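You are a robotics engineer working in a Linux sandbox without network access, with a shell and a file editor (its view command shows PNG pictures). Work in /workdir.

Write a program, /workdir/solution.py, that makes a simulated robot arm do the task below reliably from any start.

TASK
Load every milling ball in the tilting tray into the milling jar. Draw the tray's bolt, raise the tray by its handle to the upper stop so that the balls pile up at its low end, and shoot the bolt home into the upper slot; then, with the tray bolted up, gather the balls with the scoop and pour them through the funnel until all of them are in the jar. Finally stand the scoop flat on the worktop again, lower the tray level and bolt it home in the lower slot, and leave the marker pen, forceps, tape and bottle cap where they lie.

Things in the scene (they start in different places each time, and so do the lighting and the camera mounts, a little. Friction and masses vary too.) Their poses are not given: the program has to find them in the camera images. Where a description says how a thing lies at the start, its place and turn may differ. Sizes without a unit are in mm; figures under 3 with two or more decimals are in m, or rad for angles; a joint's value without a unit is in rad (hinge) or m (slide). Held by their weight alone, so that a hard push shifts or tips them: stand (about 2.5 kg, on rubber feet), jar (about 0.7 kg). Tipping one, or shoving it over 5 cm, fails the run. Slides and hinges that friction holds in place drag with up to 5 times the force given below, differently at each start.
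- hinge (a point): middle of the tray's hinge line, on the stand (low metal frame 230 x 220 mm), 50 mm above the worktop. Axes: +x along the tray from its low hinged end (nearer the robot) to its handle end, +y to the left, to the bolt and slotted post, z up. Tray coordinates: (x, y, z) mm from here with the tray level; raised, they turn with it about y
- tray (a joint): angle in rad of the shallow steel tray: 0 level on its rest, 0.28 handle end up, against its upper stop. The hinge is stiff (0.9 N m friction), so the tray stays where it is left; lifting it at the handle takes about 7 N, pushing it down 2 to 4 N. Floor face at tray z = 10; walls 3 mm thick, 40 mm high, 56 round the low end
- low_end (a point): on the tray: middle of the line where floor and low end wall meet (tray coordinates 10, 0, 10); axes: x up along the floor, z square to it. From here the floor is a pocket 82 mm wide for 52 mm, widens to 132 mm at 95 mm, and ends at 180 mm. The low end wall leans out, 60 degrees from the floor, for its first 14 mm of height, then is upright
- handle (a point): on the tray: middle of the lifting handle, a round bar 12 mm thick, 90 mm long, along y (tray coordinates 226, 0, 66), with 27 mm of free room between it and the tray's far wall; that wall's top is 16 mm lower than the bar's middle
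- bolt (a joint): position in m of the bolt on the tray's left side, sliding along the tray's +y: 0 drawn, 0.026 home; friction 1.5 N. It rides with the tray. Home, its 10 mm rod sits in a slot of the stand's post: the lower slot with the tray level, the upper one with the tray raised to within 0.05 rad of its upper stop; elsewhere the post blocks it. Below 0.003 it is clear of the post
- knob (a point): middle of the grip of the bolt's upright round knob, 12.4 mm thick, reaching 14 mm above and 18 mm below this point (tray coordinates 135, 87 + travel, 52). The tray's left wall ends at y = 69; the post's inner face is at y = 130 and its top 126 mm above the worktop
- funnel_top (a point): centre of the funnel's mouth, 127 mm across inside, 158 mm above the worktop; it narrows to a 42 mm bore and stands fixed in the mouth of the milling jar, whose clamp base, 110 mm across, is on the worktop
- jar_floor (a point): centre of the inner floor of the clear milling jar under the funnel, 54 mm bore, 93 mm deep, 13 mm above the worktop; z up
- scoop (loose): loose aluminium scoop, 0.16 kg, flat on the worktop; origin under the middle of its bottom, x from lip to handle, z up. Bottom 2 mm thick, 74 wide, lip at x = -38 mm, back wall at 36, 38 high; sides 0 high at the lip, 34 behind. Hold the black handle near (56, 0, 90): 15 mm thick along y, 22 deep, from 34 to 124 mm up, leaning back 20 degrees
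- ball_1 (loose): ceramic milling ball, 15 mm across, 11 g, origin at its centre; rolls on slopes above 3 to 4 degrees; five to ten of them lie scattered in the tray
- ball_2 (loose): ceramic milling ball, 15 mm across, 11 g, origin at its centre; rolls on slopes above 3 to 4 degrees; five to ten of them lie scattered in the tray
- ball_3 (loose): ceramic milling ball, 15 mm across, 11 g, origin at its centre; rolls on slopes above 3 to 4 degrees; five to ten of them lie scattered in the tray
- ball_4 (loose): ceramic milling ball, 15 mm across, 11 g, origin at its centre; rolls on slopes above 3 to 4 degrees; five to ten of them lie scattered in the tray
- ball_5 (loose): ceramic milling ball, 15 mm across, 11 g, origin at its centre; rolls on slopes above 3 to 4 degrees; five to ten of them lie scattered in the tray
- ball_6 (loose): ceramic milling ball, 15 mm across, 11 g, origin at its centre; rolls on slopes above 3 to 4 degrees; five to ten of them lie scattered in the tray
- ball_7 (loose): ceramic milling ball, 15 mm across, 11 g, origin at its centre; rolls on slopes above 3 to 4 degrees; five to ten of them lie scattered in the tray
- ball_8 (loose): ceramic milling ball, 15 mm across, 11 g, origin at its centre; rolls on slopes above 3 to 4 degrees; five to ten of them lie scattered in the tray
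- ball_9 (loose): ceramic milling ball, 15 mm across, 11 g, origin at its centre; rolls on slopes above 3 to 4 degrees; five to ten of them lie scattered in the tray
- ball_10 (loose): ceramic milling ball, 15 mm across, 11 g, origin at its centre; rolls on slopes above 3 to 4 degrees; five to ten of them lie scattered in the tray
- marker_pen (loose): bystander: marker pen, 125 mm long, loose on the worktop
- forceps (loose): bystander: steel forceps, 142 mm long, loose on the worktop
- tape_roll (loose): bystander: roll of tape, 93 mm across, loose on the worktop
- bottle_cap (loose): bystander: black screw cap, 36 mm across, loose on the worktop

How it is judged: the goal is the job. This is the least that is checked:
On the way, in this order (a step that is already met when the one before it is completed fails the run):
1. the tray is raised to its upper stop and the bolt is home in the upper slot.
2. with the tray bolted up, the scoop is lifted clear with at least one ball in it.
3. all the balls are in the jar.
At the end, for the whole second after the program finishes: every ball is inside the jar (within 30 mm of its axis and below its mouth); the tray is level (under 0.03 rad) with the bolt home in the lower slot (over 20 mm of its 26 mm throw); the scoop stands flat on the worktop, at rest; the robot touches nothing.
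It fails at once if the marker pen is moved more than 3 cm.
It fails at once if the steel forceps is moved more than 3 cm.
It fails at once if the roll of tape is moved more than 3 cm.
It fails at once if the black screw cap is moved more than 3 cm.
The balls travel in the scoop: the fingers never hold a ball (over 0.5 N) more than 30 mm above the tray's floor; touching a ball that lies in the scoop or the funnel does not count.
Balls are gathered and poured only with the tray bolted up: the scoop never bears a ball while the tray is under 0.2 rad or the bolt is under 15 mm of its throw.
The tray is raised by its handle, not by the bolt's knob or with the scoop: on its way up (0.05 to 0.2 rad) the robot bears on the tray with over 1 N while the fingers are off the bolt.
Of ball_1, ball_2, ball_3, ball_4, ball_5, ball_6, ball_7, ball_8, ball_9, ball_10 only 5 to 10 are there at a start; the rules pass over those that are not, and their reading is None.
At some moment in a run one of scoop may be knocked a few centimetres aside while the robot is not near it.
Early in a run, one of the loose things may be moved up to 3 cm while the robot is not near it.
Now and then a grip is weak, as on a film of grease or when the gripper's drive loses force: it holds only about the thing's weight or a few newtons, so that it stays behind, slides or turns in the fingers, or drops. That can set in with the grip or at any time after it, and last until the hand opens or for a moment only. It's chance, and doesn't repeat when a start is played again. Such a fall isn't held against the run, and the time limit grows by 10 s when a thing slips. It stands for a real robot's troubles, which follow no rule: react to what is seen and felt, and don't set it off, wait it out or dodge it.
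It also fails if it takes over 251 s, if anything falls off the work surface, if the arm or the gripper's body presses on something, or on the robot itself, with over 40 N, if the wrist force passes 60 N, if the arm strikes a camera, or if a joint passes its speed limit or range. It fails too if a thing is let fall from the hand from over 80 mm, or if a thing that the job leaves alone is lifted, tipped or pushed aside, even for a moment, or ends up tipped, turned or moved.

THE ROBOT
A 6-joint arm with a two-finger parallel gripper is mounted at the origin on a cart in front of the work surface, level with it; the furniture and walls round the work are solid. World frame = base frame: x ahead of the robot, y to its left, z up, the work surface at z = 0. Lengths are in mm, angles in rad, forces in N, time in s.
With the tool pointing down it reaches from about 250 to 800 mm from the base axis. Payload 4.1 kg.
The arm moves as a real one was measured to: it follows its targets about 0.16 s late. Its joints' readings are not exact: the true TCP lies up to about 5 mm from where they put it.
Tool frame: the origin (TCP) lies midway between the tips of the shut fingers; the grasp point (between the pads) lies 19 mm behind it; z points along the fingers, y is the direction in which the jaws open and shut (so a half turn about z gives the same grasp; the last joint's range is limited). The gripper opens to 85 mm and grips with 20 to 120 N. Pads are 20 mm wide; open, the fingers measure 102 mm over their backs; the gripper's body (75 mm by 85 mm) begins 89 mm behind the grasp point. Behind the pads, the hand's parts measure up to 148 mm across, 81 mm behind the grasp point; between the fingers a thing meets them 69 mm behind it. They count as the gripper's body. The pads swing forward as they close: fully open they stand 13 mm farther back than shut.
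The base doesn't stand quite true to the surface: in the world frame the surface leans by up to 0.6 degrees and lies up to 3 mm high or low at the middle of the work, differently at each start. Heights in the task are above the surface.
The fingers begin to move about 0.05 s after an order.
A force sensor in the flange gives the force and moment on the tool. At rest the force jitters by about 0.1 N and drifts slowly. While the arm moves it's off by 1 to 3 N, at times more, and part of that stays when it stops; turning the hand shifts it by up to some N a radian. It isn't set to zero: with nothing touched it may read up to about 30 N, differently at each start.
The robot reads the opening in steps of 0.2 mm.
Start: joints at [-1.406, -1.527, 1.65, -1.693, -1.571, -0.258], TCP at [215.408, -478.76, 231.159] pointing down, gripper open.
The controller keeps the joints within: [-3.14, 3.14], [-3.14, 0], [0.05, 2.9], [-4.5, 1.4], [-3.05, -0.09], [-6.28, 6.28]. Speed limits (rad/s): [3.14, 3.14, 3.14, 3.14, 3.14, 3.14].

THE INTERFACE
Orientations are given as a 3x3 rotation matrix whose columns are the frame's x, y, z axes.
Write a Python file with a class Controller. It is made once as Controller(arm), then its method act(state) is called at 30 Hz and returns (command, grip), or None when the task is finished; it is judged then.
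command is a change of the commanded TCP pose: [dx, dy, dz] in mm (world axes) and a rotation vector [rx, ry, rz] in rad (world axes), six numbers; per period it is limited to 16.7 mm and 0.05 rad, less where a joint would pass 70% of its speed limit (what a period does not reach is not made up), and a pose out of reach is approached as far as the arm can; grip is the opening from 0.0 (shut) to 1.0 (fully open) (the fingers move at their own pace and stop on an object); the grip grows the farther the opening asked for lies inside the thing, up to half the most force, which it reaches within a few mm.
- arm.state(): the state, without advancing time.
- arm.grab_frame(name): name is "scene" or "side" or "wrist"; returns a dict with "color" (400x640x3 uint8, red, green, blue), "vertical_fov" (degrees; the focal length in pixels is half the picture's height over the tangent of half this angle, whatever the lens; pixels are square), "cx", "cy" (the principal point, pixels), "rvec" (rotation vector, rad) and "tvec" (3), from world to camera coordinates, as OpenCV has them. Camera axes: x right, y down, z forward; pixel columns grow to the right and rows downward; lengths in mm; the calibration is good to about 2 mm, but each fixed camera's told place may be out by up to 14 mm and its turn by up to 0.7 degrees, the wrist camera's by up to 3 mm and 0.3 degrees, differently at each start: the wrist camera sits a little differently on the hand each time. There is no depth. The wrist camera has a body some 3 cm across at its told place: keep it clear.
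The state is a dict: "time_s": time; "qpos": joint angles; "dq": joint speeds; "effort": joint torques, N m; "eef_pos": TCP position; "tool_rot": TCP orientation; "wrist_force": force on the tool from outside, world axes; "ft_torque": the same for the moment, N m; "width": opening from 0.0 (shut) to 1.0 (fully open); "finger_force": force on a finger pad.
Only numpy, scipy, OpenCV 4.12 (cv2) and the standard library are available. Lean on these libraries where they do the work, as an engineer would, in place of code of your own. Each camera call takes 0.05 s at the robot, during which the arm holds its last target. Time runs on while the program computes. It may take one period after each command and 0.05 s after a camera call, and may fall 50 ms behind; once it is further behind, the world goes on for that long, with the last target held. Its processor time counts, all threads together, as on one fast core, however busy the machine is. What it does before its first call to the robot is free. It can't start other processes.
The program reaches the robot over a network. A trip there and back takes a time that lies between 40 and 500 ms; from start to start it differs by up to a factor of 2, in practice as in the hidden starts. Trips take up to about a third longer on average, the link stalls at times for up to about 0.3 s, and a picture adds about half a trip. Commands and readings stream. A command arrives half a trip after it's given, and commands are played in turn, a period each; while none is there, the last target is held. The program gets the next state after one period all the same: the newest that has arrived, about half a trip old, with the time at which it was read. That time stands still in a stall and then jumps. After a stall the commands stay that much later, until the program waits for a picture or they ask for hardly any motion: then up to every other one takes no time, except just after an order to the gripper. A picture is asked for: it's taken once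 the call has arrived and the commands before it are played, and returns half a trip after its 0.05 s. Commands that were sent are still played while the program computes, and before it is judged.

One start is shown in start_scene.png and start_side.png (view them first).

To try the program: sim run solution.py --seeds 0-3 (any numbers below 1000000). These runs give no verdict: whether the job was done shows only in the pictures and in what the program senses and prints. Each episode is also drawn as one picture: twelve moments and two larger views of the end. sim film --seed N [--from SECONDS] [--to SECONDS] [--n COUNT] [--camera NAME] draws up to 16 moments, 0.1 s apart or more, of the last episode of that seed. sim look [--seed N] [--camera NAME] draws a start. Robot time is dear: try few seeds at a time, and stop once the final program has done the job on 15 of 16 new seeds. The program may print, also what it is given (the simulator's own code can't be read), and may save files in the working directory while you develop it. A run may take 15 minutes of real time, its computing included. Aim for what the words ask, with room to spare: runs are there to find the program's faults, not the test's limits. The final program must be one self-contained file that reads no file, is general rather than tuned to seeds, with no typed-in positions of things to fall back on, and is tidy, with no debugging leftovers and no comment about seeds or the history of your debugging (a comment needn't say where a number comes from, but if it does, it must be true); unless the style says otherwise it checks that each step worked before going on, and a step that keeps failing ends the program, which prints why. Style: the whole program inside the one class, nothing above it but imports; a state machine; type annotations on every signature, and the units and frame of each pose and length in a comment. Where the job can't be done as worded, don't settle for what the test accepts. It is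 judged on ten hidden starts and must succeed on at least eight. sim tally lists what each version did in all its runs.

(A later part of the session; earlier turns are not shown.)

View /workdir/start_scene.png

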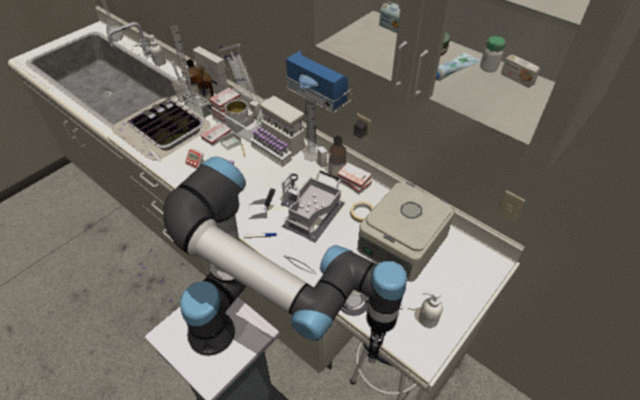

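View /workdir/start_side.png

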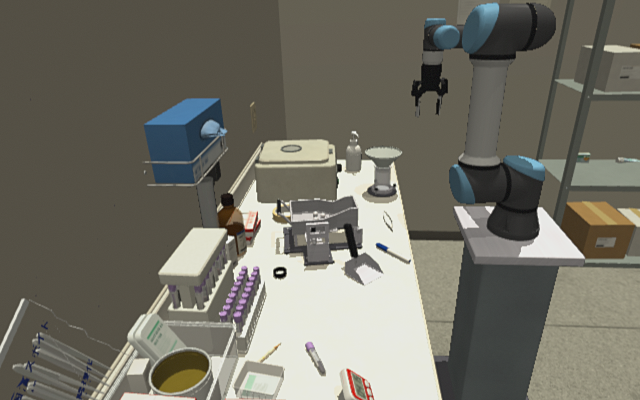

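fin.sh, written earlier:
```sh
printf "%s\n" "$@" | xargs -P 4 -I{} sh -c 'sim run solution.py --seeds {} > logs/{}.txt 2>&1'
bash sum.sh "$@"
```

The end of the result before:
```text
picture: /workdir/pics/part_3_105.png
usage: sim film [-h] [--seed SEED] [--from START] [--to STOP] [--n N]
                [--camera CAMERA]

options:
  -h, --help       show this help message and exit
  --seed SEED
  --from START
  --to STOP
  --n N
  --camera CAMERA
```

```bash
cd /workdir && bash fin.sh 109 110 111 112
```

View /workdir/pics/part_3_105.png

```text
seed 109: ran (152.12 s, 1.82 s of it while the program computed)
  peaks (forces smoothed over 0.04 s; joint_speed as a share of its limit): {'wrist_N': 14.8, 'joint_speed': 0.51}
0.0:survey|17.4:bolt at 23.6 mm|17.4:draw_bolt|26.8:bolt at 0.5 mm|26.8:swing_tray|36.7:measure_angle|39.7:tray at 0.288 rad|40.5:bolt at 0.5 mm|40.5:shoot_bolt|50.3:bolt at 25.9 mm|50.3:find_scoop|56.3:take_scoop|60.9:inspect_pocket|65.3:5 balls at the low end|65.3:gather|80.2:pour|84.5:5 balls in the scoop|92.3:inspect_pocket|96.4:0 balls at the low end|96.4:park_scoop|115.6:bolt at 25.9 mm|115.6:draw_bolt|125.2:bolt at 0.3 mm|125.2:swing_tray|136.7:measure_angle|139.7:tray at 0.004 rad|140.5:bolt at 0.8 mm|140.5:shoot_bolt|150.4:bolt at 26.6 mm|150.4:done: counted 5 balls in the tray and 5 poured|

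seed 109 drawn, picture: /workdir/pics/film_45_109.png
seed 110: ran (152.35 s, 1.99 s of it while the program computed)
  peaks (forces smoothed over 0.04 s; joint_speed as a share of its limit): {'wrist_N': 19.45, 'joint_speed': 0.5}
0.0:survey|17.4:bolt at 25.1 mm|17.4:draw_bolt|27.4:bolt at 0.8 mm|27.4:swing_tray|37.6:measure_angle|40.4:tray at 0.297 rad|41.1:bolt at 0.5 mm|41.1:shoot_bolt|51.4:bolt at 26.9 mm|51.4:find_scoop|56.2:the scoop has moved|56.2:find_scoop|61.6:take_scoop|66.7:inspect_pocket|69.4:8 balls at the low end|69.4:gather|83.6:pour|87.3:8 balls in the scoop|95.0:inspect_pocket|98.5:0 balls at the low end|98.5:park_scoop|115.8:bolt at 26.7 mm|115.8:draw_bolt|125.6:bolt at 0.6 mm|125.6:swing_tray|136.9:measure_angle|139.8:tray at 0.019 rad|140.4:bolt at 0.6 mm|140.4:shoot_bolt|150.7:bolt at 26.9 mm|150.7:done: counted 8 balls in the tray and 8 poured|

seed 110 drawn, picture: /workdir/pics/film_46_110.png
seed 111: ran (150.62 s, 2.01 s of it while the program computed)
  peaks (forces smoothed over 0.04 s; joint_speed as a share of its limit): {'wrist_N': 16.24, 'joint_speed': 0.53}
0.0:survey|17.1:bolt at 23.5 mm|17.1:draw_bolt|26.7:bolt at 0.5 mm|26.7:swing_tray|36.4:measure_angle|39.2:tray at 0.285 rad|39.9:bolt at 0.7 mm|39.9:shoot_bolt|50.1:bolt at 26.8 mm|50.1:find_scoop|54.5:the scoop has moved|54.5:find_scoop|60.0:take_scoop|65.0:inspect_pocket|68.4:7 balls at the low end|68.4:gather|82.5:pour|86.5:7 balls in the scoop|94.0:inspect_pocket|97.9:0 balls at the low end|97.9:park_scoop|114.7:bolt at 26.5 mm|114.7:draw_bolt|124.5:bolt at 0.5 mm|124.5:swing_tray|135.2:measure_angle|138.1:tray at 0.008 rad|138.7:bolt at 0.7 mm|138.7:shoot_bolt|149.0:bolt at 26.7 mm|149.0:done: counted 7 balls in the tray and 7 poured|

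seed 111 drawn, picture: /workdir/pics/film_47_111.png
seed 112: ran (152.58 s, 1.96 s of it while the program computed)
  peaks (forces smoothed over 0.04 s; joint_speed as a share of its limit): {'wrist_N': 13.85, 'joint_speed': 0.53}
0.0:survey|16.3:bolt at 25.5 mm|16.3:draw_bolt|25.4:bolt at 0.7 mm|25.4:swing_tray|35.0:measure_angle|37.7:tray at 0.292 rad|38.6:bolt at 0.7 mm|38.6:shoot_bolt|48.0:bolt at 26.7 mm|48.0:find_scoop|53.6:the scoop has moved|53.6:find_scoop|59.1:take_scoop|64.1:inspect_pocket|68.8:8 balls at the low end|68.8:gather|82.8:pour|86.7:8 balls in the scoop|94.2:inspect_pocket|97.8:0 balls at the low end|97.8:park_scoop|118.1:bolt at 26.6 mm|118.1:draw_bolt|127.1:bolt at 0.7 mm|127.1:swing_tray|138.2:measure_angle|141.0:tray at 0.010 rad|141.5:bolt at 0.8 mm|141.5:shoot_bolt|151.0:bolt at 27.3 mm|151.0:done: counted 8 balls in the tray and 8 poured|

seed 112 drawn, picture: /workdir/pics/film_44_112.png
```

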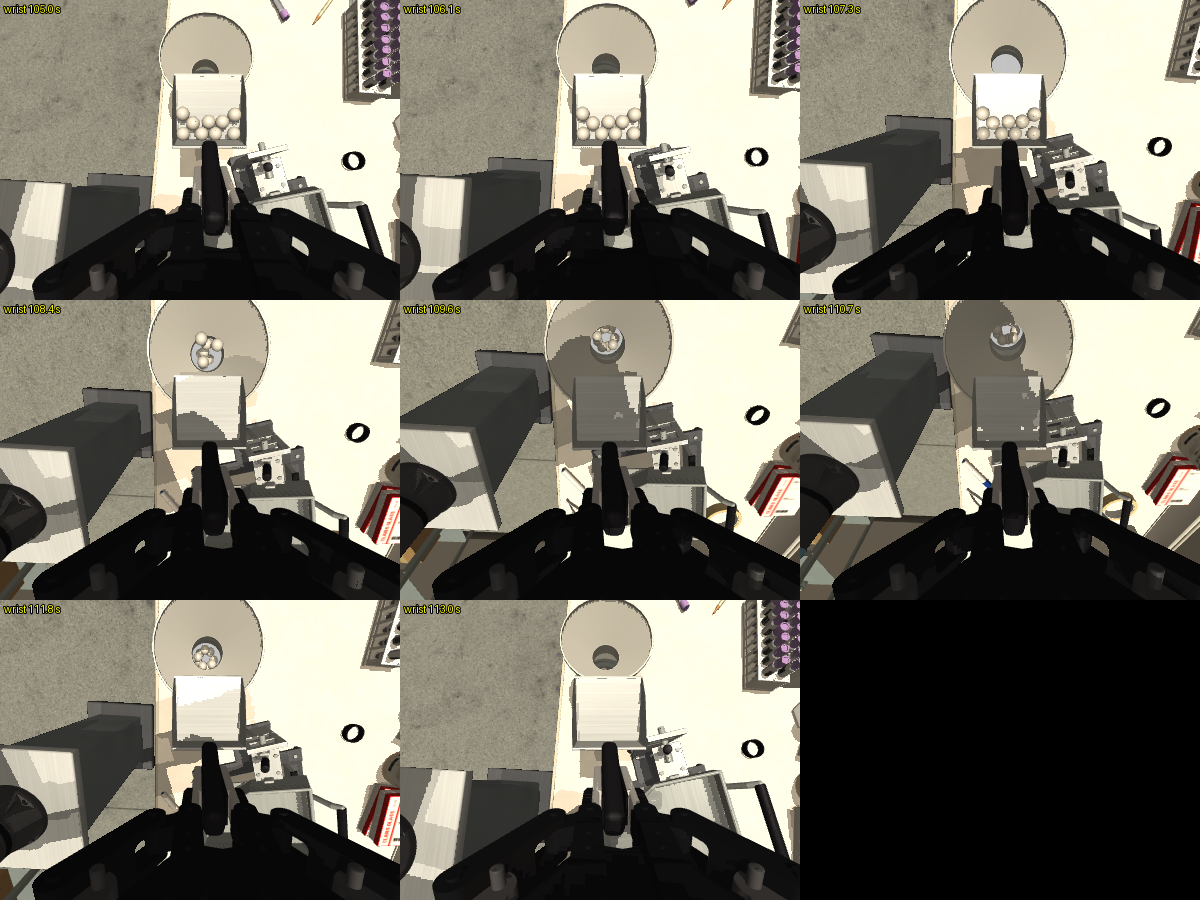

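```bash
cd /workdir && bash fin.sh 113 114 115 116 117 118 119 120
```

```text
seed 113: ran (152.35 s, 1.77 s of it while the program computed)
  peaks (forces smoothed over 0.04 s; joint_speed as a share of its limit): {'wrist_N': 13.88, 'joint_speed': 0.65}
0.0:survey|18.0:bolt at 24.3 mm|18.0:draw_bolt|27.1:bolt at 0.8 mm|27.1:swing_tray|37.1:measure_angle|39.9:tray at 0.287 rad|40.6:bolt at 0.7 mm|40.6:shoot_bolt|50.4:bolt at 26.8 mm|50.4:find_scoop|57.1:take_scoop|61.3:inspect_pocket|66.3:6 balls at the low end|66.3:gather|80.5:pour|84.6:6 balls in the scoop|92.2:inspect_pocket|96.1:0 balls at the low end|96.1:park_scoop|116.6:bolt at 26.9 mm|116.6:draw_bolt|125.8:bolt at 0.7 mm|125.8:swing_tray|137.1:measure_angle|140.1:tray at 0.004 rad|140.8:bolt at 0.9 mm|140.8:shoot_bolt|150.7:bolt at 26.9 mm|150.7:done: counted 6 balls in the tray and 6 poured|

seed 113 drawn, picture: /workdir/pics/film_51_113.png
seed 114: ran (185.45 s, 3.35 s of it while the program computed)
  peaks (forces smoothed over 0.04 s; joint_speed as a share of its limit): {'wrist_N': 13.56, 'joint_speed': 0.56}
0.0:survey|17.1:bolt at 23.7 mm|17.1:draw_bolt|26.1:bolt at 0.3 mm|26.1:swing_tray|36.0:measure_angle|38.8:tray at 0.288 rad|39.5:bolt at 0.4 mm|39.5:shoot_bolt|49.0:bolt at 26.0 mm|49.0:find_scoop|55.0:the scoop has moved|55.0:find_scoop|60.7:take_scoop|65.7:inspect_pocket|68.7:4 balls at the low end|68.7:gather|82.8:pour|86.5:5 balls in the scoop|94.1:inspect_pocket|97.6:1 balls at the low end|97.6:gather|111.5:pour|115.0:0 balls in the scoop|122.6:inspect_pocket|126.0:1 balls at the low end|126.0:gather|140.3:pour|143.9:0 balls in the scoop|151.4:inspect_pocket|154.9:1 balls at the low end|154.9:gather|169.1:pour|172.7:0 balls in the scoop|180.2:inspect_pocket|183.7:1 balls at the low end|183.7:giving up at gather: it keeps failing|

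seed 114 drawn, picture: /workdir/pics/film_48_114.png
seed 115: ran (156.02 s, 2.68 s of it while the program computed)
  peaks (forces smoothed over 0.04 s; joint_speed as a share of its limit): {'wrist_N': 19.45, 'joint_speed': 0.63}
0.0:survey|18.7:bolt at 24.4 mm|18.7:draw_bolt|28.0:bolt at 0.6 mm|28.0:swing_tray|38.0:measure_angle|40.9:tray at 0.284 rad|41.7:bolt at 0.5 mm|41.7:shoot_bolt|51.4:bolt at 26.4 mm|51.4:find_scoop|58.4:take_scoop|62.9:inspect_pocket|68.2:5 balls at the low end|68.2:gather|82.3:pour|86.4:5 balls in the scoop|94.3:inspect_pocket|98.4:0 balls at the low end|98.4:park_scoop|119.9:bolt at 26.4 mm|119.9:draw_bolt|129.2:bolt at 0.5 mm|129.2:swing_tray|140.7:measure_angle|143.8:tray at 0.005 rad|144.4:bolt at 0.7 mm|144.4:shoot_bolt|154.3:bolt at 26.9 mm|154.3:done: counted 5 balls in the tray and 5 poured|

seed 115 drawn, picture: /workdir/pics/film_50_115.png
seed 116: ran (153.08 s, 2.01 s of it while the program computed)
  peaks (forces smoothed over 0.04 s; joint_speed as a share of its limit): {'wrist_N': 13.66, 'joint_speed': 0.54}
0.0:survey|16.9:bolt at 26.1 mm|16.9:draw_bolt|26.1:bolt at 0.5 mm|26.1:swing_tray|35.7:measure_angle|38.4:tray at 0.289 rad|39.0:bolt at 0.3 mm|39.0:shoot_bolt|48.3:bolt at 26.7 mm|48.3:find_scoop|54.3:the scoop has moved|54.3:find_scoop|59.8:take_scoop|64.6:inspect_pocket|68.8:3 balls at the low end|68.8:gather|82.8:pour|86.8:9 balls in the scoop|94.3:inspect_pocket|98.1:0 balls at the low end|98.1:park_scoop|118.4:bolt at 26.8 mm|118.4:draw_bolt|127.3:bolt at 0.6 mm|127.3:swing_tray|138.6:measure_angle|141.4:tray at 0.007 rad|141.9:bolt at 0.7 mm|141.9:shoot_bolt|151.5:bolt at 26.7 mm|151.5:done: counted 3 balls in the tray and 9 poured|

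seed 116 drawn, picture: /workdir/pics/film_49_116.png
seed 117: ran (156.46 s, 1.8 s of it while the program computed)
  peaks (forces smoothed over 0.04 s; joint_speed as a share of its limit): {'wrist_N': 14.65, 'joint_speed': 0.51}
0.0:survey|17.4:bolt at 24.4 mm|17.4:draw_bolt|26.5:bolt at 1.3 mm|26.5:swing_tray|36.5:measure_angle|39.3:tray at 0.290 rad|40.0:bolt at 1.5 mm|40.0:shoot_bolt|50.1:bolt at 28.0 mm|50.1:find_scoop|56.8:the scoop has moved|56.8:find_scoop|62.5:take_scoop|67.3:inspect_pocket|71.2:8 balls at the low end|71.2:gather|85.0:pour|89.3:8 balls in the scoop|97.0:inspect_pocket|101.0:0 balls at the low end|101.0:park_scoop|121.5:bolt at 28.3 mm|121.5:draw_bolt|130.3:bolt at 1.4 mm|130.3:swing_tray|141.2:measure_angle|144.1:tray at 0.006 rad|144.8:bolt at 1.4 mm|144.8:shoot_bolt|154.8:bolt at 27.3 mm|154.8:done: counted 8 balls in the tray and 8 poured|

seed 117 drawn, picture: /workdir/pics/film_52_117.png
seed 118: ran (155.07 s, 2.14 s of it while the program computed)
  peaks (forces smoothed over 0.04 s; joint_speed as a share of its limit): {'wrist_N': 15.05, 'joint_speed': 0.58}
0.0:survey|16.9:bolt at 25.3 mm|16.9:draw_bolt|26.1:bolt at 0.8 mm|26.1:swing_tray|35.9:measure_angle|38.8:tray at 0.286 rad|39.5:bolt at 0.6 mm|39.5:shoot_bolt|49.0:bolt at 27.3 mm|49.0:find_scoop|55.5:the scoop has moved|55.5:find_scoop|61.0:take_scoop|66.3:inspect_pocket|70.3:5 balls at the low end|70.3:gather|84.5:pour|88.0:6 balls in the scoop|95.5:inspect_pocket|98.9:0 balls at the low end|98.9:park_scoop|119.9:bolt at 27.3 mm|119.9:draw_bolt|128.9:bolt at 0.5 mm|128.9:swing_tray|140.0:measure_angle|142.9:tray at 0.007 rad|143.7:bolt at 1.0 mm|143.7:shoot_bolt|153.4:bolt at 27.0 mm|153.4:done: counted 5 balls in the tray and 6 poured|

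seed 118 drawn, picture: /workdir/pics/film_53_118.png
seed 119: ran (152.2 s, 1.89 s of it while the program computed)
  peaks (forces smoothed over 0.04 s; joint_speed as a share of its limit): {'wrist_N': 14.86, 'joint_speed': 0.57}
0.0:survey|17.0:bolt at 25.7 mm|17.0:draw_bolt|26.3:bolt at 0.8 mm|26.3:swing_tray|36.3:measure_angle|39.1:tray at 0.290 rad|39.9:bolt at 0.7 mm|39.9:shoot_bolt|49.4:bolt at 26.8 mm|49.4:find_scoop|54.0:the scoop has moved|54.0:find_scoop|59.6:take_scoop|65.0:inspect_pocket|68.1:8 balls at the low end|68.1:gather|82.5:pour|86.9:8 balls in the scoop|94.6:inspect_pocket|98.7:0 balls at the low end|98.7:park_scoop|116.9:bolt at 26.8 mm|116.9:draw_bolt|126.0:bolt at 0.4 mm|126.0:swing_tray|137.1:measure_angle|140.0:tray at 0.007 rad|140.8:bolt at 1.1 mm|140.8:shoot_bolt|150.5:bolt at 27.6 mm|150.5:done: counted 8 balls in the tray and 8 poured|

seed 119 drawn, picture: /workdir/pics/film_54_119.png
seed 120: ran (150.33 s, 2.05 s of it while the program computed)
  peaks (forces smoothed over 0.04 s; joint_speed as a share of its limit): {'wrist_N': 15.09, 'joint_speed': 0.58}
0.0:survey|17.3:bolt at 25.6 mm|17.3:draw_bolt|26.8:bolt at 0.7 mm|26.8:swing_tray|36.9:measure_angle|39.7:tray at 0.284 rad|40.5:bolt at 0.6 mm|40.5:shoot_bolt|50.2:bolt at 26.3 mm|50.2:find_scoop|56.9:take_scoop|61.3:inspect_pocket|64.8:5 balls at the low end|64.8:gather|79.2:pour|83.2:5 balls in the scoop|91.1:inspect_pocket|95.0:0 balls at the low end|95.0:park_scoop|114.3:bolt at 25.9 mm|114.3:draw_bolt|124.0:bolt at 0.3 mm|124.0:swing_tray|134.9:measure_angle|137.9:tray at 0.005 rad|138.7:bolt at 0.5 mm|138.7:shoot_bolt|148.6:bolt at 26.7 mm|148.6:done: counted 5 balls in the tray and 5 poured|

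seed 120 drawn, picture: /workdir/pics/film_55_120.png
```

```bash
cd /workdir && sim film --seed 114 --from 97.5 --to 97.7 --n 1 --camera wrist; sim film --seed 116 --from 68.7 --to 68.9 --n 1 --camera wrist
```

View /workdir/pics/film_48_114.png

```text
picture: /workdir/pics/part_4_114.png
picture: /workdir/pics/part_5_116.png
```

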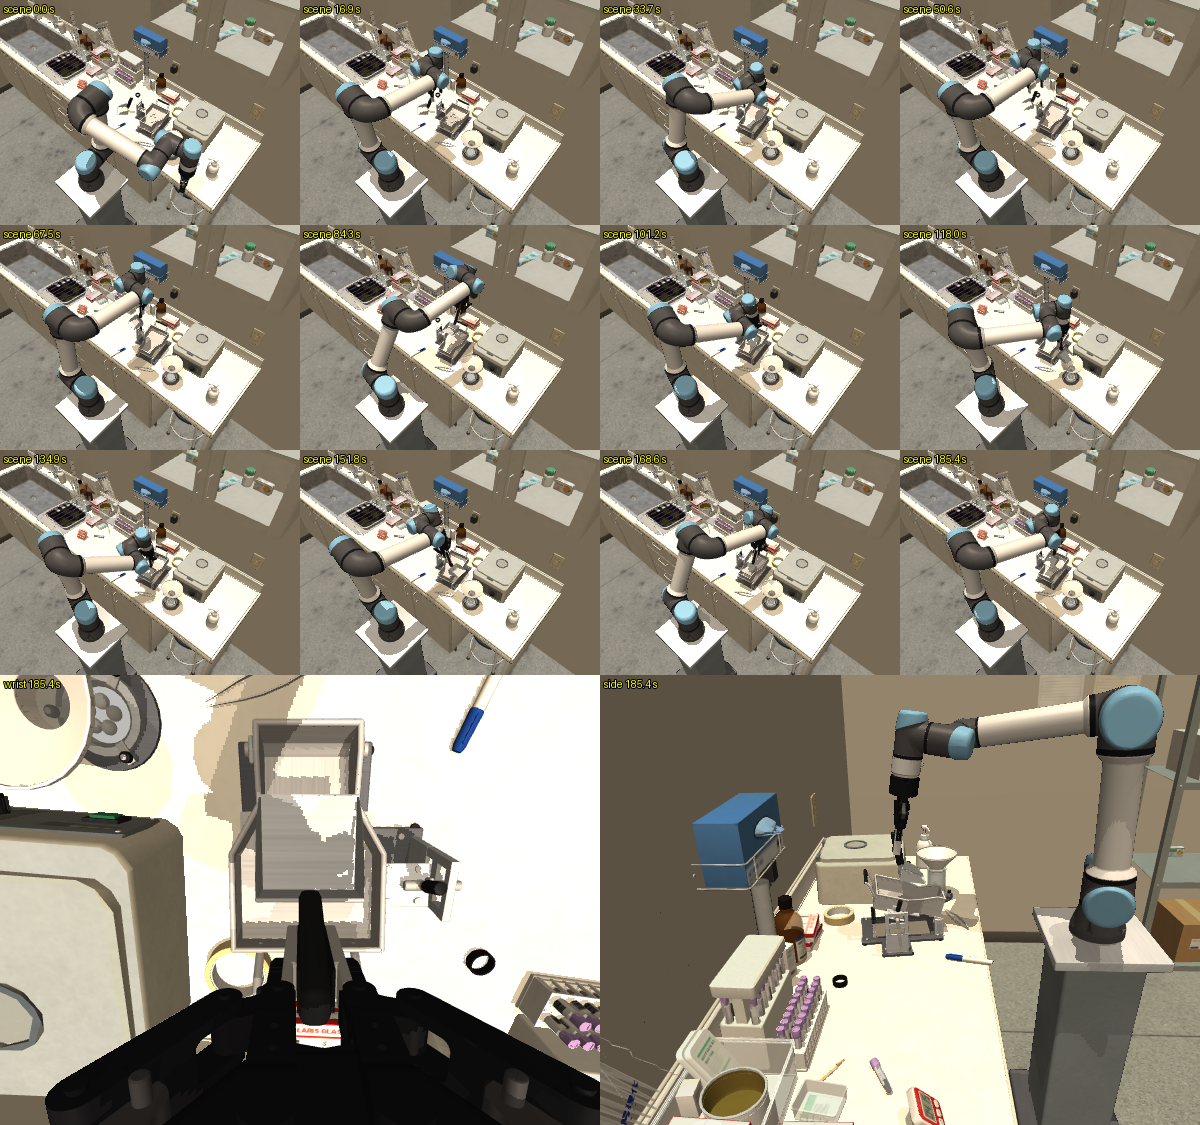

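View /workdir/pics/part_5_116.png

```bash
cd /workdir && python3 - <<'E'
import cv2,glob,numpy as np
def ends(seeds,fn):
    rows=[]
    for s in seeds:
        f=sorted(glob.glob(f'pics/film_*_{s}.png'))[-1];im=cv2.imread(f)[675:]
        im=cv2.resize(im,None,fx=.75,fy=.75,interpolation=cv2.INTER_AREA);cv2.putText(im,str(s),(120,25),0,.8,(0,0,255),2);rows.append(im)
    while len(rows)%2: rows.append(rows[0]*0)
    cv2.imwrite(fn,np.vstack([np.hstack(rows[i:i+2]) for i in range(0,len(rows),2)]))
ends([106,107,108,109,110,111,112,113],'e1.png');ends([115,116,117,118,119,120],'e2.png')
E
```

View /workdir/e1.png

View /workdir/e2.png

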